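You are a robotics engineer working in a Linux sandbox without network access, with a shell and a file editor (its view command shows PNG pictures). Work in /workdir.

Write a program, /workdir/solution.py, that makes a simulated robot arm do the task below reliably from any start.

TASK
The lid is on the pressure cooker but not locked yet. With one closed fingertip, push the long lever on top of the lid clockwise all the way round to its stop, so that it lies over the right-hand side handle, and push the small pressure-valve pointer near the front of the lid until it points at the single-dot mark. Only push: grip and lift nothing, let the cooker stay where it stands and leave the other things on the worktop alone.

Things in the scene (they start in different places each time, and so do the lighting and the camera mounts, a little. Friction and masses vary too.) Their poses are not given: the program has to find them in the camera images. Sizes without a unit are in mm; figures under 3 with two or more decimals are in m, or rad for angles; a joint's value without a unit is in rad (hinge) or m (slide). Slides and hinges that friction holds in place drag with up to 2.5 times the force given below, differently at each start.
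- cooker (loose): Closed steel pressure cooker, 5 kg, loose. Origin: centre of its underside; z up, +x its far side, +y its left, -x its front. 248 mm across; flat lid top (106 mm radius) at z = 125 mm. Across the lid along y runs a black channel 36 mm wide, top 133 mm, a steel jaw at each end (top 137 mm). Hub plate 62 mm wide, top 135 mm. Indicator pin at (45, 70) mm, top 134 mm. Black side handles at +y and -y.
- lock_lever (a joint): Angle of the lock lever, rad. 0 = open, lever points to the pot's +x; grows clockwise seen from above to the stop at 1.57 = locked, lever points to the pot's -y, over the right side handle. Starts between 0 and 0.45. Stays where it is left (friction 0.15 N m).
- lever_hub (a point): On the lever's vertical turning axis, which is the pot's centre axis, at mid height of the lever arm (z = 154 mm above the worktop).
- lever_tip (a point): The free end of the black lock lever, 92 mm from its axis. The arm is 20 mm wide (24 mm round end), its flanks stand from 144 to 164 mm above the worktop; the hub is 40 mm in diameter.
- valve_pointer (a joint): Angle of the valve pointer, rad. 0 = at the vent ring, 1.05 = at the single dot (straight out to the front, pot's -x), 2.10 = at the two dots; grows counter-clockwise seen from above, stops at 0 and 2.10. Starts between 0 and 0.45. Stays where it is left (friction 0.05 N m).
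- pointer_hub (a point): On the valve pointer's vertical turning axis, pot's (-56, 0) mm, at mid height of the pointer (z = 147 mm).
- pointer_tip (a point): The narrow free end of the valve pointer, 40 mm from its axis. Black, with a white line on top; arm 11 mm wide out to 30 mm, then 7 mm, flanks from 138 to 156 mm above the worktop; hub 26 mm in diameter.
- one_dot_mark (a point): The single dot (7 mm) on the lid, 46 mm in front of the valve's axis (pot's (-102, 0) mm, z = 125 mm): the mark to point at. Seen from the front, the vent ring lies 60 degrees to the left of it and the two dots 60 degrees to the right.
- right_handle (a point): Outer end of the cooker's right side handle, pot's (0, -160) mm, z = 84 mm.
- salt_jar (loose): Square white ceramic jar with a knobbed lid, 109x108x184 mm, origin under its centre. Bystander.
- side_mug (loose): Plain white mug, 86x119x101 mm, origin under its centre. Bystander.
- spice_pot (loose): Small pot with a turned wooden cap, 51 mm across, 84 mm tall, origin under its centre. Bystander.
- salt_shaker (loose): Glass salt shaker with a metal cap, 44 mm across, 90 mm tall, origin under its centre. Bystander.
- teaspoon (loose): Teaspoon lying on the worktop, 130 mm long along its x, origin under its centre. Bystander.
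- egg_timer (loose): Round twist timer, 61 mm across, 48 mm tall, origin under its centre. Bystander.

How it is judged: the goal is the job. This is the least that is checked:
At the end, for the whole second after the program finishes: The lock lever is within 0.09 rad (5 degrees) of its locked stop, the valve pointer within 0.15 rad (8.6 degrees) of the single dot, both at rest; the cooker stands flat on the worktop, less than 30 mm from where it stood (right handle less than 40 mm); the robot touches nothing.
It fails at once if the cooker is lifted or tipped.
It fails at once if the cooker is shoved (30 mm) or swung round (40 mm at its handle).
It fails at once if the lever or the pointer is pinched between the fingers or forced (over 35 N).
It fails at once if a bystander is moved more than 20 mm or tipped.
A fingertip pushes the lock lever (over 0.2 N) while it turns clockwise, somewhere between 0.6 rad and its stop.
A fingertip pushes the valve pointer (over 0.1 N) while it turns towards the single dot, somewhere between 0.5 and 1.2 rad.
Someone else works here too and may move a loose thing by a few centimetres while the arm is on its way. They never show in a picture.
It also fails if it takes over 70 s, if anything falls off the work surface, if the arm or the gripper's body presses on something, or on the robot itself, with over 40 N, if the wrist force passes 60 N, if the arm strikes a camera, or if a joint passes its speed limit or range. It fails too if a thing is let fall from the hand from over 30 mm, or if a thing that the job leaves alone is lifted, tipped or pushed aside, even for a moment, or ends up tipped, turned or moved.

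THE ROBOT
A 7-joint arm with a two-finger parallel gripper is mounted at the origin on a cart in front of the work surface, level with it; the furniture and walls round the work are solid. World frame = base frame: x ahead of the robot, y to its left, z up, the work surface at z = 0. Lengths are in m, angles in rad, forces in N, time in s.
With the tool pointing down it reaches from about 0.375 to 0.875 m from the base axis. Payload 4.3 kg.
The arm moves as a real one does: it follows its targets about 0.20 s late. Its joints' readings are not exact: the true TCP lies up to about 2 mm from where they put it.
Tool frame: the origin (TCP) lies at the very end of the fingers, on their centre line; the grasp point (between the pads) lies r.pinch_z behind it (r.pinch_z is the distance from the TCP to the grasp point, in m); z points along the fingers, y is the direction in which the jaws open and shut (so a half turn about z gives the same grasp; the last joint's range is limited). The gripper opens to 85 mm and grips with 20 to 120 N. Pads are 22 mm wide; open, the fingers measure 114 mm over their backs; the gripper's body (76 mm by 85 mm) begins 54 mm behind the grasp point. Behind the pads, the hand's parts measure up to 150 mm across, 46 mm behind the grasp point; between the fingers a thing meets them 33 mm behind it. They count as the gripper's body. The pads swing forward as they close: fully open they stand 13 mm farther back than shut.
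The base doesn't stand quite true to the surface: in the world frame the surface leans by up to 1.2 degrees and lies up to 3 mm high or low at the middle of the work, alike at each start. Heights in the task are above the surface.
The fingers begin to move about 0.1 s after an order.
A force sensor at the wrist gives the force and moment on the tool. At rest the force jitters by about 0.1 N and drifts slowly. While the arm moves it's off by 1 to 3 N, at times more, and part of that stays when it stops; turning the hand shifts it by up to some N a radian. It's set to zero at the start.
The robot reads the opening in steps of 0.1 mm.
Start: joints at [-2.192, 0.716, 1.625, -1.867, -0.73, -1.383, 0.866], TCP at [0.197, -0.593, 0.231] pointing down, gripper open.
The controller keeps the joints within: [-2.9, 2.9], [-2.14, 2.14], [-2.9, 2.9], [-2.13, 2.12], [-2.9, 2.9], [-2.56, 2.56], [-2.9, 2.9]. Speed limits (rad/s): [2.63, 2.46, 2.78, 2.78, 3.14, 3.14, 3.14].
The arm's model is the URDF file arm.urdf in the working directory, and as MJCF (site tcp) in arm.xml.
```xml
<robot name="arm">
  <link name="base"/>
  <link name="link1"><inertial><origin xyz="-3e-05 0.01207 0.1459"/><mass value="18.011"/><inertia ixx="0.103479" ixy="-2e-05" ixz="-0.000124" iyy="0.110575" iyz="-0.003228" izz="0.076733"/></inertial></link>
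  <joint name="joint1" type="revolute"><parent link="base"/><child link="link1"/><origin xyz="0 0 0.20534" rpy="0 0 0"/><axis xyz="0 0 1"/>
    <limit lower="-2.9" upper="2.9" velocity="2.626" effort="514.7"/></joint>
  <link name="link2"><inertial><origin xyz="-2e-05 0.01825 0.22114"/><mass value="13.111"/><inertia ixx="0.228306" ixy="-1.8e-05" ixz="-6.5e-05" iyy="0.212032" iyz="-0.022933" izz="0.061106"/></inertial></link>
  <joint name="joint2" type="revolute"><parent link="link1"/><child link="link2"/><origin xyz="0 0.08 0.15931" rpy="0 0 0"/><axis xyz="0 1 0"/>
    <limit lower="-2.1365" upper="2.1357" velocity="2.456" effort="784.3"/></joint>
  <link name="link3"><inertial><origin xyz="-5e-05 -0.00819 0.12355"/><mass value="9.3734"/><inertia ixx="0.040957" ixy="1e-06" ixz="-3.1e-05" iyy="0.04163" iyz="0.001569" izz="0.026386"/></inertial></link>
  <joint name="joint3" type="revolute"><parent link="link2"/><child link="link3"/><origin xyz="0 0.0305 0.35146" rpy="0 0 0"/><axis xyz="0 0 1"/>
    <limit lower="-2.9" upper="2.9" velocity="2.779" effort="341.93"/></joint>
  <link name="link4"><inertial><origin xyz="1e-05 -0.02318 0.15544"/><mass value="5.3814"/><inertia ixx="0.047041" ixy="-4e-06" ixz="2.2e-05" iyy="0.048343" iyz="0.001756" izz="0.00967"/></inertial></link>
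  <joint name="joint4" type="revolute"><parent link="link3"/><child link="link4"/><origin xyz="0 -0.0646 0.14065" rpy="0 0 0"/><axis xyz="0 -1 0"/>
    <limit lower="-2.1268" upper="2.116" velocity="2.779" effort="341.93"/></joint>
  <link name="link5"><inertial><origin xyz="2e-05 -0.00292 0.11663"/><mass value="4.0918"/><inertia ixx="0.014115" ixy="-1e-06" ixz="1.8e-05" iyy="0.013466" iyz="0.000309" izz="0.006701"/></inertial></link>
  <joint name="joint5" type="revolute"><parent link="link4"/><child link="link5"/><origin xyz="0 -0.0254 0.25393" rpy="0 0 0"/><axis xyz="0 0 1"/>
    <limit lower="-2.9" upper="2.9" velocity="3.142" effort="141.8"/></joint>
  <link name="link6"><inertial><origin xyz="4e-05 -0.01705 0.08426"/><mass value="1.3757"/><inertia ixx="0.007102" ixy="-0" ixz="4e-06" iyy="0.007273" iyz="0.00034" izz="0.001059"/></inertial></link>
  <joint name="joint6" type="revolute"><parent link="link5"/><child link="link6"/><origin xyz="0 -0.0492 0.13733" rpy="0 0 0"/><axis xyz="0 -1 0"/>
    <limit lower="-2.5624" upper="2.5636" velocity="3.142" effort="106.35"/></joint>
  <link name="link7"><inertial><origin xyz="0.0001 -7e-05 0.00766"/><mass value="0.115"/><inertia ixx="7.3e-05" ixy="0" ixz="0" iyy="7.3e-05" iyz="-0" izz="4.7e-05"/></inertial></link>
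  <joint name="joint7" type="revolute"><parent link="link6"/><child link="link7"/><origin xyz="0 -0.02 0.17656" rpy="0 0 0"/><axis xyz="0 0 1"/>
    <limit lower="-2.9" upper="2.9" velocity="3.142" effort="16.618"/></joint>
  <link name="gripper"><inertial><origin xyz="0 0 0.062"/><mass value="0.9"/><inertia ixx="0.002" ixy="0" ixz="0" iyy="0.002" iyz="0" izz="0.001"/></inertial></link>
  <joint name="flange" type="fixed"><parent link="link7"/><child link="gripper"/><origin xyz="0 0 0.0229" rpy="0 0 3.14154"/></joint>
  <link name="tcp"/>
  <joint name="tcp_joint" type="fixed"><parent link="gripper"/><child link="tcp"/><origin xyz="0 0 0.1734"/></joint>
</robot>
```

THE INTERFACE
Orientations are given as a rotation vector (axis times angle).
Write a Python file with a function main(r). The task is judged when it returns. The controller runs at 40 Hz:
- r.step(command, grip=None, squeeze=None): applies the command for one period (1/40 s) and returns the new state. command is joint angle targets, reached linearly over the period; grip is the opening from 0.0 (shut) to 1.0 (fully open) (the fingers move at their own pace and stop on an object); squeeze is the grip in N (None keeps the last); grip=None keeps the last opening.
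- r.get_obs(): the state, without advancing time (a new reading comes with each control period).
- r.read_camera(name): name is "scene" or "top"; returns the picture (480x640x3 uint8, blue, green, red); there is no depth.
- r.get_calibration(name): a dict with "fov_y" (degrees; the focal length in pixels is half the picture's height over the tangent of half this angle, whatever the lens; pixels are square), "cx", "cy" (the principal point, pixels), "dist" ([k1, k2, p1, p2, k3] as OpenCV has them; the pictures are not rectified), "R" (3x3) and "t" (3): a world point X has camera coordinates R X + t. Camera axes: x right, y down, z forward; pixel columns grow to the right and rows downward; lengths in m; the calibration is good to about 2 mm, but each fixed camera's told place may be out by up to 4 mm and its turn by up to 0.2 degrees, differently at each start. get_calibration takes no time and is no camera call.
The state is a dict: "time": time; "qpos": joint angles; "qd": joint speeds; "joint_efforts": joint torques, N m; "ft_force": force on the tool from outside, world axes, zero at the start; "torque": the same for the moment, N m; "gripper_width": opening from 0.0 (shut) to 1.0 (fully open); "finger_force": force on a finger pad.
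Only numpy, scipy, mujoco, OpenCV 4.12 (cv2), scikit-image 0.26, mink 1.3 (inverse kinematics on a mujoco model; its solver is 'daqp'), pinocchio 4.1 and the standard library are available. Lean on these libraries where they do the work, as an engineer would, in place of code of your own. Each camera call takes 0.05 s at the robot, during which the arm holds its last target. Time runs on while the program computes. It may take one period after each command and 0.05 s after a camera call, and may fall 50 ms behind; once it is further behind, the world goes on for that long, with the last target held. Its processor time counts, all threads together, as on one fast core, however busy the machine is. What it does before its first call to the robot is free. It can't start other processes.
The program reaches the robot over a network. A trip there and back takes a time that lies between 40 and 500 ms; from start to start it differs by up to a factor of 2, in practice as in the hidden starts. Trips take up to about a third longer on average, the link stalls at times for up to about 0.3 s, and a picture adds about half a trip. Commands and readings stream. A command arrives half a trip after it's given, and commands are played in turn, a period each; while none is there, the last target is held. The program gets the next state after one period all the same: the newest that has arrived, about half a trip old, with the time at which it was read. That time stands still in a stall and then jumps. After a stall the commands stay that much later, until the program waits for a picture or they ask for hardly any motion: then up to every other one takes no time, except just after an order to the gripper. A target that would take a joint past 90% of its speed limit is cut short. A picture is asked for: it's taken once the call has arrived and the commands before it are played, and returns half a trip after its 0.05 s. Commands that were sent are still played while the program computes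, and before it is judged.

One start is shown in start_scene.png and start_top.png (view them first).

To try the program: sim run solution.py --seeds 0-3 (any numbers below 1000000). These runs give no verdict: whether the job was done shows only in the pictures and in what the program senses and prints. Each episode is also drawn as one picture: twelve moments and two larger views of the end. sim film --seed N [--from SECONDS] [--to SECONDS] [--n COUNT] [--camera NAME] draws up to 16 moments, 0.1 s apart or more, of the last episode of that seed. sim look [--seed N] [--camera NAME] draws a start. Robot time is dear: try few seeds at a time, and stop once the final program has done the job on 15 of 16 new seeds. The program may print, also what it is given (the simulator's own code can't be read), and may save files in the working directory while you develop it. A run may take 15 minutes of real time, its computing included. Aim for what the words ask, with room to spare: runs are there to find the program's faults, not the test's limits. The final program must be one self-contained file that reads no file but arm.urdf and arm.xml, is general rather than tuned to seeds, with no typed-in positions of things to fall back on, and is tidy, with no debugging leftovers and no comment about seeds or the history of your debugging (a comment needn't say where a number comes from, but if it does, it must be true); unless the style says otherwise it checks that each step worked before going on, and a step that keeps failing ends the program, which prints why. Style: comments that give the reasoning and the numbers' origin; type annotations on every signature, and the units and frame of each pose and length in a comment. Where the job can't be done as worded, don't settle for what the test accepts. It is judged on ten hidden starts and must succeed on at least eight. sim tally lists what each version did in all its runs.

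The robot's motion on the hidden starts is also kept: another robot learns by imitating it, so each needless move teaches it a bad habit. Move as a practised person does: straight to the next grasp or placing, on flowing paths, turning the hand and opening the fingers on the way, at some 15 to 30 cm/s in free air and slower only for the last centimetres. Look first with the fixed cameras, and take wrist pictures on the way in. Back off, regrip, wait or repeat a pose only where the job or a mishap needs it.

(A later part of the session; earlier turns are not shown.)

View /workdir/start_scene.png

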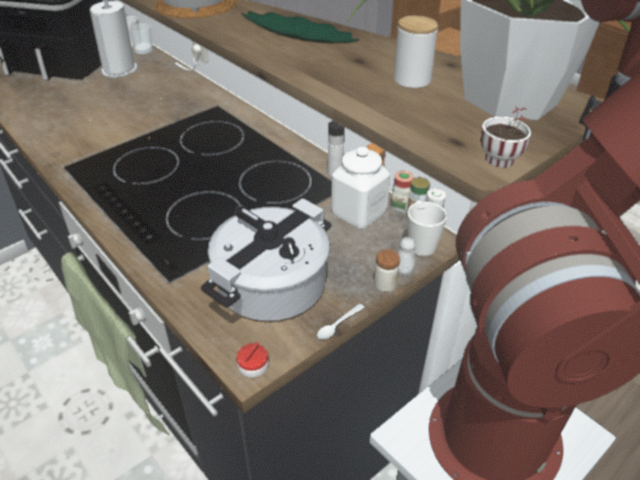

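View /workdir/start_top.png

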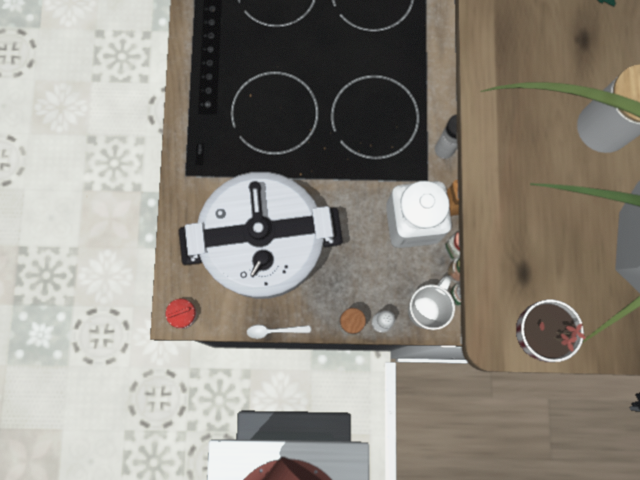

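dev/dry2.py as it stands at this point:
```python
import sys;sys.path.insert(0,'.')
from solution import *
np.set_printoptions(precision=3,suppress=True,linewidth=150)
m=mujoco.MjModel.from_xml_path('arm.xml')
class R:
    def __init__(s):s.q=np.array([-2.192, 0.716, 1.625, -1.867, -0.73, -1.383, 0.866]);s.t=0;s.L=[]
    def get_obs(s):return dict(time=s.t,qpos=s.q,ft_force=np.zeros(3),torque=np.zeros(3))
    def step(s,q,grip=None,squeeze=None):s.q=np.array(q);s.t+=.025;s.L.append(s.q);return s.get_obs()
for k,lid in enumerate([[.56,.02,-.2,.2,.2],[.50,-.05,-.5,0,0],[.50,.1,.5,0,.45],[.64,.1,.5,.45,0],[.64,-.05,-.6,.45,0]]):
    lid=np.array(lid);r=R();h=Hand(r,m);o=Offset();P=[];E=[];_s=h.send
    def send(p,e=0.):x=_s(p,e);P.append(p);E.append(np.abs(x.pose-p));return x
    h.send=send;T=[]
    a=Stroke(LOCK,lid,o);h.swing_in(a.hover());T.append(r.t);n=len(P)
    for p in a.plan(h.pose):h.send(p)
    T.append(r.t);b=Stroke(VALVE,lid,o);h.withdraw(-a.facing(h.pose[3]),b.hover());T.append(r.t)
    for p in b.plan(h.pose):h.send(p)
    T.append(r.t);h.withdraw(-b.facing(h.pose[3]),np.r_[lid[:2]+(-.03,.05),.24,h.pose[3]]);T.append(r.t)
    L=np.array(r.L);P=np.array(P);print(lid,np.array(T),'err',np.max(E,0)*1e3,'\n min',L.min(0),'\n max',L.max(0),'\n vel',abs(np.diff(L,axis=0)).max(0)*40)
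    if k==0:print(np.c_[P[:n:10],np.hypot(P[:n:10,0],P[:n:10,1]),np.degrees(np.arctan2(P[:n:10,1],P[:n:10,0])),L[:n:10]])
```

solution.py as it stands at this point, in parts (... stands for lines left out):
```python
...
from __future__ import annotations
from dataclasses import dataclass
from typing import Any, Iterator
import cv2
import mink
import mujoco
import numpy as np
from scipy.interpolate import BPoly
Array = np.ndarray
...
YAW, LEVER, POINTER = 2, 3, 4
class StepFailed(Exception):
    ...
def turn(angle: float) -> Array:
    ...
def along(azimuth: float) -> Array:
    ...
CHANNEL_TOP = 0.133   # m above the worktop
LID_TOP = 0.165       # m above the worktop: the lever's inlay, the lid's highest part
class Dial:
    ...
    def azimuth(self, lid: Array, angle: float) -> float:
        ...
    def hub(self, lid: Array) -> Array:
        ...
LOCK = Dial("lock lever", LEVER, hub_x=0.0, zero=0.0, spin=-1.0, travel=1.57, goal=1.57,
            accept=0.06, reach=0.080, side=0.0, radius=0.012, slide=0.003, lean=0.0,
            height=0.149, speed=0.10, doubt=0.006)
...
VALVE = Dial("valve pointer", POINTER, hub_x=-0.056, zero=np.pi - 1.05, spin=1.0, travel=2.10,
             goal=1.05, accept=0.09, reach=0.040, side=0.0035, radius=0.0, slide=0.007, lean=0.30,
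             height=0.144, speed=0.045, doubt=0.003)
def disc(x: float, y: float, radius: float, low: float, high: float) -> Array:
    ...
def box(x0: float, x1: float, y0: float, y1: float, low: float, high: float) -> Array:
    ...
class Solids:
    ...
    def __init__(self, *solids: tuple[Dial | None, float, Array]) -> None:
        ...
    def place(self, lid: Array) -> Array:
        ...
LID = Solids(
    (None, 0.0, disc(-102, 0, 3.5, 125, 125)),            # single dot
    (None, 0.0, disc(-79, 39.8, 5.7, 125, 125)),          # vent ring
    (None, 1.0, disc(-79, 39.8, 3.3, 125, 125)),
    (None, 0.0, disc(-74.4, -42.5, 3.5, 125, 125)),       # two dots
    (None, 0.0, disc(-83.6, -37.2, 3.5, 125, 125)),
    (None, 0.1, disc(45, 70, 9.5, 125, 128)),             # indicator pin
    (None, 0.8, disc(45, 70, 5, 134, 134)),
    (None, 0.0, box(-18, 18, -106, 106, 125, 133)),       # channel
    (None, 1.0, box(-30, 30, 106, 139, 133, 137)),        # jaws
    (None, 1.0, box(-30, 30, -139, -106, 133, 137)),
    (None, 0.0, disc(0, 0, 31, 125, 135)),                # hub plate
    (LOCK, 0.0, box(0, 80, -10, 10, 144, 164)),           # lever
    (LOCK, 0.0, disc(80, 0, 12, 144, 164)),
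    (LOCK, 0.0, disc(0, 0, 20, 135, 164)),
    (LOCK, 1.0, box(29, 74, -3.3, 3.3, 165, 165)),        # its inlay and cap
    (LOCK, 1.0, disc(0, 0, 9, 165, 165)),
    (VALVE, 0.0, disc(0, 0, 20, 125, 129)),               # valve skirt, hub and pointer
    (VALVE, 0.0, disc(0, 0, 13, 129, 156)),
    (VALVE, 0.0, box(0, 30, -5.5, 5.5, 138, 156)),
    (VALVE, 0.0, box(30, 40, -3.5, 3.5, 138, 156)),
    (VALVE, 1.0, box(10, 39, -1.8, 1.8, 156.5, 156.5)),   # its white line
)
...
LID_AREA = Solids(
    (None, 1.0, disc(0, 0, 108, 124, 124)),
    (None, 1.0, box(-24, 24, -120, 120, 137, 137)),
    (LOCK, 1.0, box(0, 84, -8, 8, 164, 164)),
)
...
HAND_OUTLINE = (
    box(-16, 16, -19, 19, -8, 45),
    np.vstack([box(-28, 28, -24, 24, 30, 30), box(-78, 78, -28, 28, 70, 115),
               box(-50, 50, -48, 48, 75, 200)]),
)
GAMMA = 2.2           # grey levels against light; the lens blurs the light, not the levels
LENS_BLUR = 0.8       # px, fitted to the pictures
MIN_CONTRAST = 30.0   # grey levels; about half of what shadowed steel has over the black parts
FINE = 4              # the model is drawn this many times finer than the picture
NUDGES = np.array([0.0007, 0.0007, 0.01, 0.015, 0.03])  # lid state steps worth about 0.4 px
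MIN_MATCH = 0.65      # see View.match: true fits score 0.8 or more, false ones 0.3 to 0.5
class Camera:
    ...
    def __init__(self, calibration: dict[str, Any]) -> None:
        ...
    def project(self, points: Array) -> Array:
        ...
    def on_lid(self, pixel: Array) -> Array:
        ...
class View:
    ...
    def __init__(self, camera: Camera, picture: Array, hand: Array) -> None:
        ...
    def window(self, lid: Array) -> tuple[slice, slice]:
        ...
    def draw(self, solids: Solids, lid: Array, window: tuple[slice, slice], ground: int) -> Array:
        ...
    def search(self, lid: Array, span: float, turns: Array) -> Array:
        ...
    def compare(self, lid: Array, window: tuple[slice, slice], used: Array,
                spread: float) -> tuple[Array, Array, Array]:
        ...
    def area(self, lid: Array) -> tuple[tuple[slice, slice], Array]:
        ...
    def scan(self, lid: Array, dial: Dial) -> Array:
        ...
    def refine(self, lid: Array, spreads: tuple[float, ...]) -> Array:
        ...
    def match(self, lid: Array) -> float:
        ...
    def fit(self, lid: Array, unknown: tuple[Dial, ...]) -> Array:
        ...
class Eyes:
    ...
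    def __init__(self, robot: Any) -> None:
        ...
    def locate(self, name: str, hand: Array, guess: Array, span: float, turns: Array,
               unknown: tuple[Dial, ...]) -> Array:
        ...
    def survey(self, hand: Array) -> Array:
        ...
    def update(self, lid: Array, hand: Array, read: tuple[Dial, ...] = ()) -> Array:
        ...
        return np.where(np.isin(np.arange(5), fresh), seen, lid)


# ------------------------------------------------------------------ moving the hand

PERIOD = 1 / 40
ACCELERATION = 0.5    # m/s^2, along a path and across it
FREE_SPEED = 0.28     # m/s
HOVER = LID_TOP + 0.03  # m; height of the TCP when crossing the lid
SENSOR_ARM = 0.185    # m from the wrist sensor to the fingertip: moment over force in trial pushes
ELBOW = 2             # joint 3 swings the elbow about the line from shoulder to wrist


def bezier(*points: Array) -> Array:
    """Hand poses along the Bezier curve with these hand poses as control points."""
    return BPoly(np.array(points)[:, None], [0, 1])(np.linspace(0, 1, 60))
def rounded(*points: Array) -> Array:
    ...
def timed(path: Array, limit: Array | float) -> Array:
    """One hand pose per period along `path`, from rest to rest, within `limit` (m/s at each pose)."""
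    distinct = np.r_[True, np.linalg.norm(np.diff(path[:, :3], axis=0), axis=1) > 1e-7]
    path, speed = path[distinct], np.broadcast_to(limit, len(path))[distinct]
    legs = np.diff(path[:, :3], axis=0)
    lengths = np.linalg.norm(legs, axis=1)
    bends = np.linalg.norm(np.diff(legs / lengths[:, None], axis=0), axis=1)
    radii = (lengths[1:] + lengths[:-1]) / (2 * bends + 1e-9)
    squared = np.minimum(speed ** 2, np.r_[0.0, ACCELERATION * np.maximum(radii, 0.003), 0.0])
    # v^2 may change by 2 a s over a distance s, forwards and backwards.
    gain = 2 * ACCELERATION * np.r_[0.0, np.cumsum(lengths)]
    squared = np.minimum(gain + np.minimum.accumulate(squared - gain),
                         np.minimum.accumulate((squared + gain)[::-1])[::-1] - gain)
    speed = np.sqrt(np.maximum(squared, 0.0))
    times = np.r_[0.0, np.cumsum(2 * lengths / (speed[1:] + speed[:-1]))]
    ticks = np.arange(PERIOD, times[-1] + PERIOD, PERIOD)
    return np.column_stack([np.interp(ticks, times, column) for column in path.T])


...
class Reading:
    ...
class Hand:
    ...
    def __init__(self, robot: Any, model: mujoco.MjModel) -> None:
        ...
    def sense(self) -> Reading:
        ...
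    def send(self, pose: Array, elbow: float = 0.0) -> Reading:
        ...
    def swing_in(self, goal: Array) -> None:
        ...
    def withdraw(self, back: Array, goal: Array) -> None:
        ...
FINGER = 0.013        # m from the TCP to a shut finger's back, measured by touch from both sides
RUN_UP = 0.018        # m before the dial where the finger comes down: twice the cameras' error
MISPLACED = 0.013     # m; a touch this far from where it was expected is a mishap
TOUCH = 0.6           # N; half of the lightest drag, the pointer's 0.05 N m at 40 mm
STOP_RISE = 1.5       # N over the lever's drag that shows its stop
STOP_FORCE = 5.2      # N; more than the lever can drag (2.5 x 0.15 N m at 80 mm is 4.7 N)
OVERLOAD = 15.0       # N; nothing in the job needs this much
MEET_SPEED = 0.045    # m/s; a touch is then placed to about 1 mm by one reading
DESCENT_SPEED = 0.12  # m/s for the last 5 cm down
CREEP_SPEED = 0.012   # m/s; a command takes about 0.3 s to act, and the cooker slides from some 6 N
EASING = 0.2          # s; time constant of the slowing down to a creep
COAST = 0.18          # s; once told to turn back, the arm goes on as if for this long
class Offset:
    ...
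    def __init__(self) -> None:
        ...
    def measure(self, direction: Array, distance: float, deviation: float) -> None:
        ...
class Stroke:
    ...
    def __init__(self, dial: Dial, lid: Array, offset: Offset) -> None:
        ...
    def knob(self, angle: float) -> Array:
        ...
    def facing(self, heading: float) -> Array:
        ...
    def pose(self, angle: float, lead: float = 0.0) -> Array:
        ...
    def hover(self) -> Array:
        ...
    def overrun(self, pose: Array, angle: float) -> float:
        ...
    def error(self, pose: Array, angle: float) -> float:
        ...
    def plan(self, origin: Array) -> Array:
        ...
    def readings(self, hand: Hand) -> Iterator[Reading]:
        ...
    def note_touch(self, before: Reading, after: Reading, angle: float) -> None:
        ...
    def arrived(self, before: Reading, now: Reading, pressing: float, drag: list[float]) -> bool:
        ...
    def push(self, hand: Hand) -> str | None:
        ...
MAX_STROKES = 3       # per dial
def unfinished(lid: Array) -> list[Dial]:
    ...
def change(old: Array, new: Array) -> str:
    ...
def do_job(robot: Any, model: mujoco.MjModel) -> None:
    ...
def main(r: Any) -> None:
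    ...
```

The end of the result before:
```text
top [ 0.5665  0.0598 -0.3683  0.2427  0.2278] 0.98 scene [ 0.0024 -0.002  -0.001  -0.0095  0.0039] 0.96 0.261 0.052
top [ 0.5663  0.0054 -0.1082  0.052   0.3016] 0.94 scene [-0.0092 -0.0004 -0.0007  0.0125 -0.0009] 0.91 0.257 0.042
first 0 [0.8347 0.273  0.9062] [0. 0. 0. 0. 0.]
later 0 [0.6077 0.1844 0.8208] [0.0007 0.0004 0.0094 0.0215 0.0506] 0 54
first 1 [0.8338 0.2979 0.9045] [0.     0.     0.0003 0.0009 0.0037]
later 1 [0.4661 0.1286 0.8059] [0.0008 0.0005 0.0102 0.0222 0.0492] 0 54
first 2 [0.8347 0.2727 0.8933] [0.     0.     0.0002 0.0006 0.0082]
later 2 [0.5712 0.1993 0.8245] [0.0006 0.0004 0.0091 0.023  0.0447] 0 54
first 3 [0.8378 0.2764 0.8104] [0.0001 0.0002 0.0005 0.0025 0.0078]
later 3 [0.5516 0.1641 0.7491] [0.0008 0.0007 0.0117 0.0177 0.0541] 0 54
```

```bash
cd /workdir; sim run solution.py --seeds 200-207 | grep -v drawn
```

```text
seed 200: ran (13.88 s, 0.12 s of it while the program computed)
  peaks (forces smoothed over 0.04 s; joint_speed as a share of its limit): {'wrist_N': 10.23, 'joint_speed': 0.61}
  printed:
    Done in 2 pushes: lever seen at 1.59 rad, pointer at 1.02 rad, cooker shifted by 0 mm and 0.1 degrees.
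seed 201: ran (14.48 s, 0.1 s of it while the program computed)
  peaks (forces smoothed over 0.04 s; joint_speed as a share of its limit): {'wrist_N': 9.39, 'joint_speed': 0.61}
  printed:
    Done in 2 pushes: lever seen at 1.58 rad, pointer at 1.03 rad, cooker shifted by 2 mm and 0.9 degrees.
seed 202: ran (14.42 s, 0.11 s of it while the program computed)
  peaks (forces smoothed over 0.04 s; joint_speed as a share of its limit): {'wrist_N': 10.08, 'joint_speed': 0.61}
  printed:
    Done in 2 pushes: lever seen at 1.58 rad, pointer at 1.05 rad, cooker shifted by 1 mm and 0.4 degrees.
seed 203: ran (14.16 s, 0.12 s of it while the program computed)
  peaks (forces smoothed over 0.04 s; joint_speed as a share of its limit): {'wrist_N': 10.25, 'joint_speed': 0.61}
  printed:
    Done in 2 pushes: lever seen at 1.58 rad, pointer at 1.02 rad, cooker shifted by 0 mm and 0.1 degrees.
seed 204: ran (14.0 s, 0.12 s of it while the program computed)
  peaks (forces smoothed over 0.04 s; joint_speed as a share of its limit): {'wrist_N': 10.26, 'joint_speed': 0.61}
  printed:
    Done in 2 pushes: lever seen at 1.58 rad, pointer at 1.05 rad, cooker shifted by 1 mm and 0.0 degrees.
seed 205: ran (14.16 s, 0.09 s of it while the program computed)
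  peaks (forces smoothed over 0.04 s; joint_speed as a share of its limit): {'wrist_N': 7.66, 'joint_speed': 0.57}
  printed:
    Done in 2 pushes: lever seen at 1.59 rad, pointer at 1.04 rad, cooker shifted by 1 mm and 0.7 degrees.
seed 206: ran (13.27 s, 0.12 s of it while the program computed)
  peaks (forces smoothed over 0.04 s; joint_speed as a share of its limit): {'wrist_N': 12.09, 'joint_speed': 0.61}
  printed:
    Done in 2 pushes: lever seen at 1.58 rad, pointer at 1.04 rad, cooker shifted by 1 mm and 0.1 degrees.
seed 207: ran (13.71 s, 0.11 s of it while the program computed)
  peaks (forces smoothed over 0.04 s; joint_speed as a share of its limit): {'wrist_N': 8.73, 'joint_speed': 0.61}
  printed:
    Done in 2 pushes: lever seen at 1.57 rad, pointer at 1.08 rad, cooker shifted by 1 mm and 0.7 degrees.
8 run
```

```bash
cd /workdir; rm -f dev/r_*; (cat solution.py; cat <<'E'
_sv=Eyes.survey
Eyes.survey=lambda s,h:_sv(s,h)+[-.025,-.03,.12,0,0]
_ar=Stroke.arrived;_n=[]
def _a(s,b,n,p,d):
    if s not in _n:_n.append(s)
    if len(_n)==1 and s.error(n.pose,1.57)>-.022:return True
    if len(_n)==2 and s.dial is VALVE and s.error(n.pose,1.05)<.004:return False
    return _ar(s,b,n,p,d)
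Stroke.arrived=_a
E
cat dev/tail.py) > dev/fault.py; sim run dev/fault.py --seeds 100,102
```

```text
seed 100: ran (21.28 s, 0.09 s of it while the program computed)
  peaks (forces smoothed over 0.04 s; joint_speed as a share of its limit): {'wrist_N': 7.58, 'joint_speed': 0.88}
  printed:
      look t=0.2 [ 0.5708  0.0472 -0.3642  0.4366  0.2559] match 0.91
      look t=0.3 [ 0.575   0.0479 -0.3667  0.4247  0.2707] match 0.96
      look t=3.9 [ 0.5752  0.0478 -0.3653  0.4233  0.2757] match 0.93
    The cooker was moved by 39 mm and 6.8 degrees while the arm was on its way.
      touch t=5.2 az -135 raw -3.9 innov -3.9 dev 1.2 -> [2.5 2.5]
       furthest -9.0
      look t=7.8 [ 0.5759  0.0479 -0.361   1.4261  0.2778] match 0.86
      touch t=8.9 az -140 raw -2.4 innov 1.1 dev 1.1 -> [1.6 2.6]
    Pushing the valve pointer: its goal was not reached.
       furthest 4.9
      look t=11.9 [ 0.5755  0.0481 -0.3649  1.4121  1.2372] match 0.86
      touch t=14.3 az 167 raw 1.9 innov 2.9 dev 1.1 -> [-0.5  4.8]
      touch t=15.1 az 159 raw 2.2 innov -0.1 dev 1.0 -> [-0.5  4.7]
       furthest 3.6
      look t=16.7 [ 0.5737  0.0493 -0.3899  1.5974  1.2352] match 0.88
      touch t=18.0 az 61 raw 2.7 innov -1.2 dev 1.0 -> [-0.7  4. ]
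       furthest 0.9
      look t=19.8 [ 0.574   0.0494 -0.3843  1.5746  1.0531] match 0.87
    Done in 4 pushes: lever seen at 1.57 rad, pointer at 1.05 rad, cooker shifted by 2 mm and 1.1 degrees.
      TOPCHECK [1.5807 1.1108] moved since hover [ -1.2   1.6 -19. ] intruder [ 0.2 -0.1  1.3]
seed 102: ran (22.05 s, 0.1 s of it while the program computed)
  peaks (forces smoothed over 0.04 s; joint_speed as a share of its limit): {'wrist_N': 9.31, 'joint_speed': 0.89}
  printed:
      look t=0.2 [ 0.5446 -0.0069  0.2531  0.1185  0.0646] match 0.86
      look t=0.3 [ 0.5362 -0.0067  0.2568  0.1567  0.0606] match 0.91
      look t=3.8 [ 0.5366 -0.0069  0.2578  0.1894  0.0518] match 0.90
    The cooker was moved by 39 mm and 6.8 degrees while the arm was on its way.
      touch t=5.4 az -87 raw 2.8 innov 2.8 dev 1.2 -> [ 0.1 -2.5]
       furthest -8.3
      look t=8.1 [ 0.5365 -0.0073  0.255   1.5524  0.0466] match 0.89
      touch t=9.3 az -115 raw 3.0 innov 0.7 dev 1.1 -> [-0.8 -2.8]
       furthest 5.2
      look t=12.8 [ 0.5365 -0.0072  0.2575  1.4281  1.2694] match 0.88
      touch t=15.2 az -158 raw 3.2 innov 1.5 dev 1.1 -> [-2.2 -2.5]
      touch t=15.9 az -166 raw 2.9 innov 0.2 dev 1.0 -> [-2.3 -2.5]
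       furthest 2.0
      look t=17.4 [ 0.5354 -0.0077  0.242   1.5519  1.2295] match 0.88
      touch t=18.6 az 98 raw -1.0 innov 1.2 dev 1.0 -> [-2.5 -1.8]
       furthest 0.0
      look t=20.6 [ 0.5355 -0.0077  0.2433  1.5541  1.075 ] match 0.87
    Done in 4 pushes: lever seen at 1.55 rad, pointer at 1.08 rad, cooker shifted by 1 mm and 0.8 degrees.
      TOPCHECK [1.5623 1.0346] moved since hover [ -1.1  -0.7 -14.5] intruder [ 0.5 -0.2  0.9]
seed 100 drawn, picture: /workdir/pics/film_35_100.png
seed 102 drawn, picture: /workdir/pics/film_35_102.png
2 run
```

```bash
cd /workdir; python - <<'E'
s=open('solution.py').read()
def rep(a,b):
    global s
    assert s.count(a)==1,a
    s=s.replace(a,b)
rep("""FREE_SPEED = 0.28     # m/s
""","""FREE_SPEED = 0.28     # m/s
TURN_SPEED = 1.6      # rad/s of the heading, about half of the last joint's limit
""")
rep("""    squared = np.minimum(speed ** 2, np.r_""","""    turning = TURN_SPEED * lengths / (np.abs(np.diff(path[:, 3])) + 1e-9)
    speed = np.minimum(speed, np.r_[turning, np.inf])
    squared = np.minimum(speed ** 2, np.r_""")
open('solution.py','w').write(s)
E
python dev/dry2.py | grep -E "err|vel"; awk 'length>104' solution.py; sed -n '165,$p' solution.py
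```

```text
[ 0.56  0.02 -0.2   0.2   0.2 ] [ 3.575  7.525  9.025 11.925 13.125] err [0. 0. 0. 0.] 
 vel [1.612 1.063 1.078 0.595 1.117 0.595 1.196]
[ 0.5  -0.05 -0.5   0.    0.  ] [ 3.25   7.375  8.85  11.975 13.1  ] err [0.898 0.019 0.314 0.   ] 
 vel [1.63  1.042 1.187 0.512 1.11  0.605 1.164]
[0.5  0.1  0.5  0.   0.45] [ 3.725  7.85   9.375 12.025 13.425] err [1.623 0.248 0.588 0.001] 
 vel [1.61  1.073 1.035 0.557 1.121 0.592 1.419]
[0.64 0.1  0.5  0.45 0.  ] [ 4.     7.75   9.225 12.35  13.75 ] err [0. 0. 0. 0.] 
 vel [1.581 1.082 0.963 0.676 1.121 0.585 1.249]
[ 0.64 -0.05 -0.6   0.45  0.  ] [ 3.55   7.3    8.775 11.9   13.025] err [0. 0. 0. 0.] 
 vel [1.615 1.06  1.086 0.69  1.116 0.595 1.185]
        """The lid state in this picture, from one a few px off whose `unknown` dials may be anywhere."""
        """Step off along `back` (unit x, y; world), rise clear of the lid and go to hand pose `goal`."""
        """Kalman update: along `direction` (unit) the offset was felt as `distance` +- `deviation` (m)."""
        """How far (m) a finger at hand pose `pose` is past the dial at `angle`, as the cameras place it."""
        legs = [origin, self.hover(), self.pose(self.start, -RUN_UP), self.pose(self.start, -RUN_UP / 2)]
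    np.vstack([box(-28, 28, -24, 24, 30, 30), box(-78, 78, -28, 28, 70, 115),
               box(-50, 50, -48, 48, 75, 200)]),
)


# ------------------------------------------------------------------ seeing the lid

GAMMA = 2.2           # grey levels against light; the lens blurs the light, not the levels
LENS_BLUR = 0.8       # px, fitted to the pictures
MIN_CONTRAST = 30.0   # grey levels; about half of what shadowed steel has over the black parts
FINE = 4              # the model is drawn this many times finer than the picture
NUDGES = np.array([0.0007, 0.0007, 0.01, 0.015, 0.03])  # lid state steps worth about 0.4 px
MIN_MATCH = 0.65      # see View.match: true fits score 0.8 or more, false ones 0.3 to 0.5


class Camera:
    """A fixed camera's projection."""

    def __init__(self, calibration: dict[str, Any]) -> None:
        self.rotation, self.shift = np.array(calibration["R"]), np.array(calibration["t"])
        focal = 240 / np.tan(np.radians(calibration["fov_y"]) / 2)  # px
        self.centre = np.array([calibration["cx"], calibration["cy"]])
        self.matrix = np.array([[focal, 0, self.centre[0]], [0, focal, self.centre[1]], [0, 0, 1]])
        self.distortion = np.array(calibration["dist"], dtype=float)

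    def project(self, points: Array) -> Array:
        """Pixels of points given in m, world frame."""
        return cv2.projectPoints(points, self.rotation, self.shift, self.matrix,
                                 self.distortion)[0][:, 0]

    def on_lid(self, pixel: Array) -> Array:
        """World point (x, y) in m, at the channel's height, that is seen at `pixel`."""
        flat = cv2.undistortPoints(pixel[None, None], self.matrix, self.distortion)
        eye, ray = -self.rotation.T @ self.shift, self.rotation.T @ np.append(flat, 1.0)
        return (eye + ray * (CHANNEL_TOP - eye[2]) / ray[2])[:2]


class View:
    """One picture, and the fitting of the lid's model to it."""

    def __init__(self, camera: Camera, picture: Array, hand: Array) -> None:
        """`hand` is the hand pose when the picture was taken."""
        self.camera = camera
        self.grey = cv2.cvtColor(picture, cv2.COLOR_BGR2GRAY).astype(np.float32)
        # The arm is red, with grey bands that the closing fills; the gripper is as black as
        # the lid's parts, so it is blanked out by where it is.
        red = (picture[..., 2] > 1.4 * picture[..., 1] + 10).astype(np.uint8)
        red = cv2.morphologyEx(red, cv2.MORPH_OPEN, np.ones((3, 3), np.uint8))
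        hidden = cv2.erode(cv2.dilate(red, np.ones((31, 31), np.uint8)), np.ones((23, 23), np.uint8))
        for corners in HAND_OUTLINE:
            pixels = camera.project(corners @ turn(hand[3]).T + hand[:3])
            cv2.fillConvexPoly(hidden, cv2.convexHull(pixels.round().astype(np.int32)), 1)
        self.visible = hidden == 0

    def window(self, lid: Array) -> tuple[slice, slice]:
        """Rows and columns of the picture that hold the lid."""
        pixels = self.camera.project(LID_AREA.place(lid))
        low, high = pixels.min(axis=0).astype(int) - 4, pixels.max(axis=0).astype(int) + 5
        if (low < 0).any() or (high > self.grey.shape[::-1]).any():
            raise StepFailed("the lid is not wholly in the picture")
        return slice(low[1], high[1]), slice(low[0], high[0])

    def draw(self, solids: Solids, lid: Array, window: tuple[slice, slice], ground: int) -> Array:
        """The solids as this camera would see them in `window`, shades 0..1, on `ground` (0..255)."""
        rows, columns = window
        size = (columns.stop - columns.start, rows.stop - rows.start)
        pixels = self.camera.project(solids.place(lid)) - (columns.start, rows.start)
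        sixteenths = np.round(((pixels + 0.5) * FINE - 0.5) * 16).astype(np.int32)
        canvas = np.full((size[1] * FINE, size[0] * FINE), ground, np.uint8)
        for shade, corners in zip(solids.shades, np.split(sixteenths, solids.splits)):
            cv2.fillConvexPoly(canvas, cv2.convexHull(corners), shade, shift=4)
        small = cv2.resize(canvas, size, interpolation=cv2.INTER_AREA).astype(np.float32)
        return cv2.GaussianBlur(small / 255, (0, 0), LENS_BLUR)

    def search(self, lid: Array, span: float, turns: Array) -> Array:
        """The lid state that matches best within `span` (px) and `turns` (rad) of `lid`."""
        window = self.window(lid)
        rows, columns = (slice(max(w.start - int(span), 0), w.stop + int(span)) for w in window)
        # Halved for speed. The logarithm plays shadows down, and the normalised correlation
        # does not mind glare, which can lift the black parts to mid grey.
        flat, visible = np.log(self.grey[rows, columns] + 1), self.visible[rows, columns]
        flat = cv2.pyrDown(np.where(visible, flat - flat[visible].mean(), 0.0).astype(np.float32))
        best_score, best = -np.inf, lid
        for extra_yaw in turns:
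            trial = lid + np.eye(5)[YAW] * extra_yaw
            area = (cv2.pyrDown(self.draw(LID_AREA, trial, window, 0)) > 0.5).astype(np.uint8)
            model = cv2.pyrDown(self.draw(LID, trial, window, 255))
            scores = cv2.matchTemplate(flat, model, cv2.TM_CCOEFF_NORMED, mask=area)
            _, score, _, corner = cv2.minMaxLoc(np.nan_to_num(scores, posinf=0.0, neginf=0.0))
            if score > best_score:
                moved = 2 * np.array(corner) + (columns.start - window[1].start,
                                                rows.start - window[0].start)
                centre = self.camera.project(np.array([[*lid[:2], CHANNEL_TOP]]))[0]
                best_score, best = score, np.r_[self.camera.on_lid(centre + moved), trial[2:]]
        return best

    def compare(self, lid: Array, window: tuple[slice, slice], used: Array,
                spread: float) -> tuple[Array, Array, Array]:
        """The drawn model, its misfit in units of the local contrast, and the misfit's slope.

        Shadows halve the steel's grey level, so its brightness is taken from the picture,
        averaged over `spread` (px) where the model is bright.
        """
        grey, model = self.grey[window], self.draw(LID, lid, window, 255)
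        black = np.median(grey[used & (model < 0.05)]) ** GAMMA
        weight = used * model ** 3 + 1e-4
        gain = (cv2.GaussianBlur(weight * (grey ** GAMMA - black), (0, 0), spread)
                / cv2.GaussianBlur(weight * (model + 1e-3), (0, 0), spread))
        gain = np.clip(gain, (black ** (1 / GAMMA) + MIN_CONTRAST) ** GAMMA - black, 255 ** GAMMA)
        light = black + gain * model
        expected = light ** (1 / GAMMA)
        contrast = (black + gain) ** (1 / GAMMA) - black ** (1 / GAMMA)
        return model, (expected - grey) / contrast, expected * gain / (GAMMA * light * contrast)

    def area(self, lid: Array) -> tuple[tuple[slice, slice], Array]:
        """The lid's window, and which of its pixels show the lid."""
        window = self.window(lid)
        used = (self.draw(LID_AREA, lid, window, 0) > 0.5) & self.visible[window]
        if used.mean() < 0.15:
            raise StepFailed("the arm hides the lid")
        return window, used

    def scan(self, lid: Array, dial: Dial) -> Array:
        """`lid` with the dial at whichever angle in its travel matches best."""
        window, used = self.area(lid)
        trials = np.tile(lid, (18, 1))
        trials[:, dial.index] = np.linspace(0, dial.travel, len(trials))
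        return min(trials, key=lambda trial: np.log1p(
            (self.compare(trial, window, used, 3.0)[1][used] / 0.3) ** 2).sum())

    def refine(self, lid: Array, spreads: tuple[float, ...]) -> Array:
        """One robust Gauss-Newton step on the lid state for each of `spreads` (px)."""
        window, used = self.area(lid)
        for spread in spreads:
            model, misfit, slope = self.compare(lid, window, used, spread)
            columns = [((self.draw(LID, lid + nudge, window, 255)
                         - self.draw(LID, lid - nudge, window, 255)) * slope)[used] / 2
                       for nudge in np.diag(NUDGES)]
            jacobian = np.array(columns, dtype=float)
            weighted = jacobian / (1 + (misfit[used] / (0.12 * spread)) ** 2)
            # The damping keeps a hidden dial where it was believed to be.
            lid = lid - NUDGES * np.linalg.solve(weighted @ jacobian.T + 0.02 * np.eye(5),
                                                 weighted @ misfit[used])
        return lid

    def match(self, lid: Array) -> float:
        """Share of the model's edge pixels that agree with the picture."""
        window, used = self.area(lid)
        model, misfit, _ = self.compare(lid, window, used, 2.0)
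        return float(np.mean(np.abs(misfit[used & (model > 0.02) & (model < 0.9)]) < 0.25))

    def fit(self, lid: Array, unknown: tuple[Dial, ...]) -> Array:
        """The lid state in this picture, from one a few px off whose `unknown` dials may be anywhere."""
        lid = self.refine(lid, (6.0, 5.0, 4.0))
        for dial in unknown:
            lid = self.scan(lid, dial)
        return self.refine(lid, (3.0, 2.0, 2.0, 1.5, 1.5))


class Eyes:
    """Keeps track of the lid with the two fixed cameras."""

    def __init__(self, robot: Any) -> None:
        self.robot = robot
        self.cameras = {name: Camera(robot.get_calibration(name)) for name in ("top", "scene")}
        self.scene_bias = np.zeros(5)  # the scene camera's lid state minus the agreed one

    def locate(self, name: str, hand: Array, guess: Array, span: float, turns: Array,
               unknown: tuple[Dial, ...]) -> Array:
        """The lid state as one camera sees it; see View.search and View.fit for the arguments."""
        for _ in range(3):
            view = View(self.cameras[name], self.robot.read_camera(name), hand)
            lid = view.fit(view.search(guess, span, turns), unknown)
            if view.match(lid) >= MIN_MATCH:
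                return lid
        raise StepFailed(f"the lid cannot be made out in the {name} camera's picture")

    def survey(self, hand: Array) -> Array:
        """The lid state from scratch, while the arm (at hand pose `hand`) is out of the way."""
        camera = self.cameras["top"]
        middle = np.r_[camera.on_lid(camera.centre), 0.0, 0.22, 0.22]  # dials in mid start range
        top = self.locate("top", hand, middle, 170, np.linspace(-0.9, 0.9, 13), (LOCK, VALVE))
        scene = self.locate("scene", hand, top, 40, np.zeros(1), ())
        # The slanted view turns errors of height into errors of place, so it counts half as much.
        lid = np.r_[(2 * top[:2] + scene[:2]) / 3, top[2:]]
        self.scene_bias[:3] = (scene - lid)[:3]
        return lid

    def update(self, lid: Array, hand: Array, read: tuple[Dial, ...] = ()) -> Array:
        """`lid` brought up to date, allowing for a shift of some 7 cm and a turn of 0.3 rad.

        Only the dials in `read` are read anew. The arm hides the lid from the top camera
        by now, so this uses the scene camera alone.
        """
        seen = self.locate("scene", hand, lid + self.scene_bias, 44, np.linspace(-0.3, 0.3, 7),
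                           read) - self.scene_bias
        fresh = [0, 1, YAW] + [dial.index for dial in read]
        return np.where(np.isin(np.arange(5), fresh), seen, lid)


# ------------------------------------------------------------------ moving the hand

PERIOD = 1 / 40
ACCELERATION = 0.5    # m/s^2, along a path and across it
FREE_SPEED = 0.28     # m/s
TURN_SPEED = 1.6      # rad/s of the heading, about half of the last joint's limit
HOVER = LID_TOP + 0.03  # m; height of the TCP when crossing the lid
SENSOR_ARM = 0.185    # m from the wrist sensor to the fingertip: moment over force in trial pushes
ELBOW = 2             # joint 3 swings the elbow about the line from shoulder to wrist


def bezier(*points: Array) -> Array:
    """Hand poses along the Bezier curve with these hand poses as control points."""
    return BPoly(np.array(points)[:, None], [0, 1])(np.linspace(0, 1, 60))


def rounded(*points: Array) -> Array:
    """Hand poses along straight legs through `points`, with up to 20 mm cut off at each corner."""
    lengths = np.linalg.norm(np.diff(points, axis=0)[:, :3], axis=1)
    cuts = np.minimum(0.020 / lengths, np.r_[0.9, np.full(len(lengths) - 2, 0.5), 0.9])
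    pieces, last = [], points[0]
    for i, corner in enumerate(points[1:-1]):
        entry = corner + cuts[i] * (points[i] - corner)
        leave = corner + cuts[i + 1] * (points[i + 2] - corner)
        pieces += [bezier(last, entry), bezier(entry, corner, leave)]
        last = leave
    return np.vstack(pieces + [bezier(last, points[-1])])


def timed(path: Array, limit: Array | float) -> Array:
    """One hand pose per period along `path`, from rest to rest, within `limit` (m/s at each pose)."""
    distinct = np.r_[True, np.linalg.norm(np.diff(path[:, :3], axis=0), axis=1) > 1e-7]
    path, speed = path[distinct], np.broadcast_to(limit, len(path))[distinct]
    legs = np.diff(path[:, :3], axis=0)
    lengths = np.linalg.norm(legs, axis=1)
    bends = np.linalg.norm(np.diff(legs / lengths[:, None], axis=0), axis=1)
    radii = (lengths[1:] + lengths[:-1]) / (2 * bends + 1e-9)
    turning = TURN_SPEED * lengths / (np.abs(np.diff(path[:, 3])) + 1e-9)
    speed = np.minimum(speed, np.r_[turning, np.inf])
    squared = np.minimum(speed ** 2, np.r_[0.0, ACCELERATION * np.maximum(radii, 0.003), 0.0])
    # v^2 may change by 2 a s over a distance s, forwards and backwards.
    gain = 2 * ACCELERATION * np.r_[0.0, np.cumsum(lengths)]
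    squared = np.minimum(gain + np.minimum.accumulate(squared - gain),
                         np.minimum.accumulate((squared + gain)[::-1])[::-1] - gain)
    speed = np.sqrt(np.maximum(squared, 0.0))
    times = np.r_[0.0, np.cumsum(2 * lengths / (speed[1:] + speed[:-1]))]
    ticks = np.arange(PERIOD, times[-1] + PERIOD, PERIOD)
    return np.column_stack([np.interp(ticks, times, column) for column in path.T])


@dataclass(frozen=True)
class Reading:
    """What the arm sensed in one period."""
    time: float
    pose: Array    # hand pose, from the joint readings
    force: Array   # on the fingertip, N, world axes


class Hand:
    """Streams hand poses to the arm, with the fingers shut."""

    def __init__(self, robot: Any, model: mujoco.MjModel) -> None:
        self.robot = robot
        self.commanded, self.measured = mink.Configuration(model), mink.Configuration(model)
        self.reach = mink.FrameTask("tcp", "site", position_cost=1.0, orientation_cost=0.5)
        self.posture = mink.PostureTask(model, cost=0.05 * np.eye(7)[ELBOW])
        self.limits = [mink.ConfigurationLimit(model, min_distance_from_limits=0.02)]
        self.state = robot.get_obs()
        self.commanded.update(self.state["qpos"])
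        self.pose = self.sense().pose  # the last hand pose commanded

    def sense(self) -> Reading:
        """The newest reading.

        The sideways force comes from the wrist moment, which in motion is some ten times
        steadier than the force reading itself.
        """
        self.measured.update(self.state["qpos"])
        tcp = self.measured.get_transform_frame_to_world("tcp", "site").as_matrix()
        moment = self.state["torque"]
        return Reading(self.state["time"],
                       np.r_[tcp[:3, 3], np.arctan2(-tcp[1, 1], -tcp[0, 1])],
                       np.array([-moment[1] / SENSOR_ARM, moment[0] / SENSOR_ARM,
                                 self.state["ft_force"][2]]))

    def send(self, pose: Array, elbow: float = 0.0) -> Reading:
        """Command a hand pose for one period, with joint 3 at `elbow` (rad)."""
        down = turn(pose[3] - np.pi / 2) @ np.diag([1.0, -1.0, -1.0])
        self.reach.set_target(mink.SE3.from_rotation_and_translation(
            mink.SO3.from_matrix(down), pose[:3]))
        self.posture.set_target(elbow * np.eye(7)[ELBOW])
        for _ in range(2):
            velocity = mink.solve_ik(self.commanded, [self.reach, self.posture], PERIOD, "daqp",
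                                     damping=1e-6, limits=self.limits)
            self.commanded.integrate_inplace(velocity, PERIOD)
        self.pose = pose
        self.state = self.robot.step(self.commanded.q, grip=0.0, squeeze=60.0)
        return self.sense()

    def swing_in(self, goal: Array) -> None:
        """From the start to hand pose `goal`, shutting the fingers and raising the elbow on the way.

        The straight line would cross the raised shelf on the right, with its flower pot
        0.50 m and its plant's leaves 0.48 m from the base axis (measured in the pictures).
        The curve passes inside them, 0.40 m from the axis and 0.13 m above the shelf.
        With the elbow left out to the side, joint 4 could not fold enough for the lid's front.
        """
        headings = np.linspace(self.pose[3], goal[3], 4)
        poses = timed(bezier(self.pose, np.array([0.20, -0.33, 0.36, headings[1]]),
                             np.array([0.36, -0.13, 0.35, headings[2]]), goal), FREE_SPEED)
        progress = np.minimum(np.linspace(0, 1.5, len(poses)), 1)
        elbows = self.commanded.q[ELBOW] * (1 + np.cos(np.pi * progress)) / 2
        for pose, elbow in zip(poses, elbows):
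            self.send(pose, elbow)

    def withdraw(self, back: Array, goal: Array) -> None:
        """Step off along `back` (unit x, y; world), rise clear of the lid and go to hand pose `goal`."""
        off = self.pose + (*(0.008 * back), 0.004, 0.0)
        above = np.r_[off[:2], max(HOVER, off[2]) + 0.005, off[3]]
        for pose in timed(rounded(self.pose, off, above, goal), FREE_SPEED):
            self.send(pose)


# ------------------------------------------------------------------ pushing

FINGER = 0.013        # m from the TCP to a shut finger's back, measured by touch from both sides
RUN_UP = 0.018        # m before the dial where the finger comes down: twice the cameras' error
MISPLACED = 0.013     # m; a touch this far from where it was expected is a mishap
TOUCH = 0.6           # N; half of the lightest drag, the pointer's 0.05 N m at 40 mm
STOP_RISE = 1.5       # N over the lever's drag that shows its stop
STOP_FORCE = 5.2      # N; more than the lever can drag (2.5 x 0.15 N m at 80 mm is 4.7 N)
OVERLOAD = 15.0       # N; nothing in the job needs this much
MEET_SPEED = 0.045    # m/s; a touch is then placed to about 1 mm by one reading
DESCENT_SPEED = 0.12  # m/s for the last 5 cm down
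CREEP_SPEED = 0.012   # m/s; a command takes about 0.3 s to act, and the cooker slides from some 6 N
EASING = 0.2          # s; time constant of the slowing down to a creep
COAST = 0.18          # s; once told to turn back, the arm goes on as if for this long


class Offset:
    """Where the arm finds the lid minus where the cameras see it: (x, y) in m, world frame."""

    def __init__(self) -> None:
        self.value = np.zeros(2)
        self.covariance = np.eye(2) * 0.004 ** 2  # the cameras' stated errors, taken together

    def measure(self, direction: Array, distance: float, deviation: float) -> None:
        """Kalman update: along `direction` (unit) the offset was felt as `distance` +- `deviation` (m)."""
        spread = self.covariance @ direction
        gain = spread / (direction @ spread + deviation ** 2)
        self.value = self.value + gain * (distance - direction @ self.value)
        # The arm's own error differs a little from place to place, so some doubt is kept.
        self.covariance = self.covariance - np.outer(gain, spread) + np.eye(2) * 0.0005 ** 2


class Stroke:
    """One push of a dial to its goal with the back of a finger, the hand turning with the dial."""

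    def __init__(self, dial: Dial, lid: Array, offset: Offset) -> None:
        self.dial, self.lid, self.offset = dial, lid, offset
        self.start = lid[dial.index]
        self.sense = 1.0 if dial is LOCK or self.start < dial.goal else -1.0  # of the angle's change
        self.spin = self.sense * dial.spin                                    # +1 counter-clockwise

    def knob(self, angle: float) -> Array:
        """Centre of the pushed knob as the cameras place it, (x, y) in m, world frame."""
        azimuth = self.dial.azimuth(self.lid, angle)
        return (self.dial.hub(self.lid) + self.dial.reach * along(azimuth)
                - self.spin * self.dial.side * along(azimuth + np.pi / 2))

    def facing(self, heading: float) -> Array:
        """The way the pushing finger's back faces at a heading (rad): unit (x, y), world frame."""
        return -self.sense * along(heading)

    def pose(self, angle: float, lead: float = 0.0) -> Array:
        """The hand pose that is `lead` (m) further round than touching the dial at `angle` (rad)."""
        dial = self.dial
        angle += self.sense * lead / dial.reach
        outward = dial.azimuth(self.lid, angle) + self.spin * dial.lean
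        heading = outward - dial.spin * np.pi / 2
        inboard = dial.slide * self.sense * (dial.goal - angle)  # centred at the goal
        place = (self.knob(angle) + self.offset.value - inboard * along(outward)
                 - (dial.radius + FINGER) * self.facing(heading))
        return np.r_[place, dial.height, heading]

    def hover(self) -> Array:
        """The hand pose from which the finger comes down."""
        pose = self.pose(self.start, -RUN_UP)
        pose[2] = HOVER
        return pose

    def overrun(self, pose: Array, angle: float) -> float:
        """How far (m) a finger at hand pose `pose` is past the dial at `angle`, as the cameras place it."""
        return self.facing(pose[3]) @ (pose[:2] - self.knob(angle)) + self.dial.radius + FINGER

    def error(self, pose: Array, angle: float) -> float:
        """As `overrun`, but allowing for the offset known so far."""
        return self.overrun(pose, angle) - self.facing(pose[3]) @ self.offset.value

    def plan(self, origin: Array) -> Array:
        """Hand poses, one per period, from hand pose `origin` down beside the dial and round."""
        dial = self.dial
        legs = [origin, self.hover(), self.pose(self.start, -RUN_UP), self.pose(self.start, -RUN_UP / 2)]
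        if np.linalg.norm((legs[1] - origin)[:3]) < 0.005:
            del legs[1]
        descent = rounded(*legs)
        length = self.sense * (dial.goal - self.start) * dial.reach
        # The path runs on past the goal at a creep: `push` ends it by what the arm senses.
        leads = np.linspace(-RUN_UP / 2, length + dial.doubt * 2, 200)
        limit = np.minimum(np.where(leads < RUN_UP / 2, MEET_SPEED, dial.speed),
                           CREEP_SPEED + np.maximum(length - dial.doubt - leads, 0.0) / EASING)
        arc = np.array([self.pose(self.start, lead) for lead in leads])
        return timed(np.vstack([descent, arc]), np.r_[np.full(len(descent), DESCENT_SPEED), limit])

    def readings(self, hand: Hand) -> Iterator[Reading]:
        """Play the plan, easing in changes of the offset, and yield each new reading."""
        planned, shift, time = self.offset.value, np.zeros(4), -np.inf
        for pose in self.plan(hand.pose):
            shift[:2] += 0.15 * (self.offset.value - planned - shift[:2])
            reading = hand.send(pose + shift)
            if reading.time > time:
                time = reading.time
                yield reading

    def note_touch(self, before: Reading, after: Reading, angle: float) -> None:
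        """Correct the offset: the dial was met at `angle` (rad) between these two readings."""
        ends = [self.overrun(reading.pose, angle) for reading in (before, after)]
        self.offset.measure(self.facing(after.pose[3]), float(np.mean(ends)),
                            float(np.hypot(0.001, (ends[1] - ends[0]) / 2)))

    def arrived(self, before: Reading, now: Reading, pressing: float, drag: list[float]) -> bool:
        """Whether to turn back. `pressing` is the force on the dial now and `drag` its history (N)."""
        goal = self.dial.goal
        error = self.error(now.pose, goal)
        if self.dial is not LOCK:
            # The arm can stick 3 mm short of a target, so the measured place decides.
            speed = self.facing(now.pose[3]) @ (now.pose - before.pose)[:2] / (now.time - before.time)
            return bool(error + COAST * speed >= 0)
        usual = np.median(drag[-16:]) if len(drag) > 6 else np.inf
        if error < -MISPLACED or pressing < min(usual + STOP_RISE, STOP_FORCE):
            return False
        self.note_touch(before, now, goal)
        return True

    def push(self, hand: Hand) -> str | None:
        """Carry out the stroke. Returns what went wrong, or None if it felt right."""
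        dial, before = self.dial, hand.sense()
        idle, drag = [before.force], []  # forces (N) before the touch, and against the dial after it
        for reading in self.readings(hand):
            if reading.pose[2] > LID_TOP + 0.010:
                idle.append(reading.force)
                continue
            force = reading.force - np.median(idle, axis=0)
            pressing = -self.facing(reading.pose[3]) @ force[:2]
            if drag and self.arrived(before, reading, pressing, drag):
                return None
            if np.linalg.norm(force) > OVERLOAD:
                return f"the finger ran into something with {np.linalg.norm(force):.0f} N"
            error = self.error(reading.pose, self.start)
            if drag:
                drag.append(pressing)
            elif error > MISPLACED:
                return "it was not where it was seen"
            elif error > -MISPLACED and pressing > TOUCH:
                self.note_touch(before, reading, self.start)
                drag.append(pressing)
            before = reading
        return "its goal was not reached" if drag else "it was not felt"


# ------------------------------------------------------------------ the job

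MAX_STROKES = 3       # per dial


def unfinished(lid: Array) -> list[Dial]:
    """The dials that are not at their goals in this lid state, in the order to do them."""
    return [dial for dial in (LOCK, VALVE) if abs(lid[dial.index] - dial.goal) > dial.accept]


def change(old: Array, new: Array) -> str:
    """How far the cooker stands in lid state `new` from where it stood in `old`, in words."""
    return (f"{1000 * np.linalg.norm((new - old)[:2]):.0f} mm and "
            f"{np.degrees(abs(new[YAW] - old[YAW])):.1f} degrees")


def do_job(robot: Any, model: mujoco.MjModel) -> None:
    """Set both dials, going on only when a step has been felt or seen to work."""
    hand, eyes, offset = Hand(robot, model), Eyes(robot), Offset()
    surveyed = eyes.survey(hand.pose)
    hand.swing_in(Stroke(LOCK, surveyed, offset).hover())
    # Someone may move the cooker while the arm travels, so each descent follows a fresh look.
    lid = untouched = eyes.update(surveyed, hand.pose)
    if np.linalg.norm((lid - surveyed)[:2]) > 0.003:
        print(f"The cooker was moved by {change(surveyed, lid)} while the arm was on its way.")
    strokes = {LOCK: 0, VALVE: 0}
    while unfinished(lid):
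        dial = unfinished(lid)[0]
        if strokes[dial] == MAX_STROKES:
            raise StepFailed(f"the {dial.name} is at {lid[dial.index]:.2f} rad, not "
                             f"{dial.goal} rad, after {MAX_STROKES} pushes")
        strokes[dial] += 1
        stroke = Stroke(dial, lid, offset)
        mishap = stroke.push(hand)
        back = -stroke.facing(hand.pose[3])
        lid = np.where(np.arange(5) == dial.index, dial.goal, lid)
        if mishap:
            print(f"Pushing the {dial.name}: {mishap}.")
        if unfinished(lid) and not mishap:
            hand.withdraw(back, Stroke(unfinished(lid)[0], lid, offset).hover())
            lid = eyes.update(lid, hand.pose)
        else:
            # Up and left of the lid's centre, the hand hides neither dial from the scene camera.
            hand.withdraw(back, np.r_[lid[:2] + (-0.03, 0.05), 0.24, hand.pose[3]])
            lid = eyes.update(lid, hand.pose, read=(LOCK, VALVE))
    print(f"Done in {sum(strokes.values())} pushes: lever seen at {lid[LEVER]:.2f} rad, pointer at "
          f"{lid[POINTER]:.2f} rad, cooker shifted by {change(untouched, lid)}.")


def main(r: Any) -> None:
    """Do the job with robot `r`, or print why it could not be done."""
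    model = mujoco.MjModel.from_xml_path("arm.xml")
    try:
        do_job(r, model)
    except StepFailed as failure:
        print(f"Gave up: {failure}.")
```

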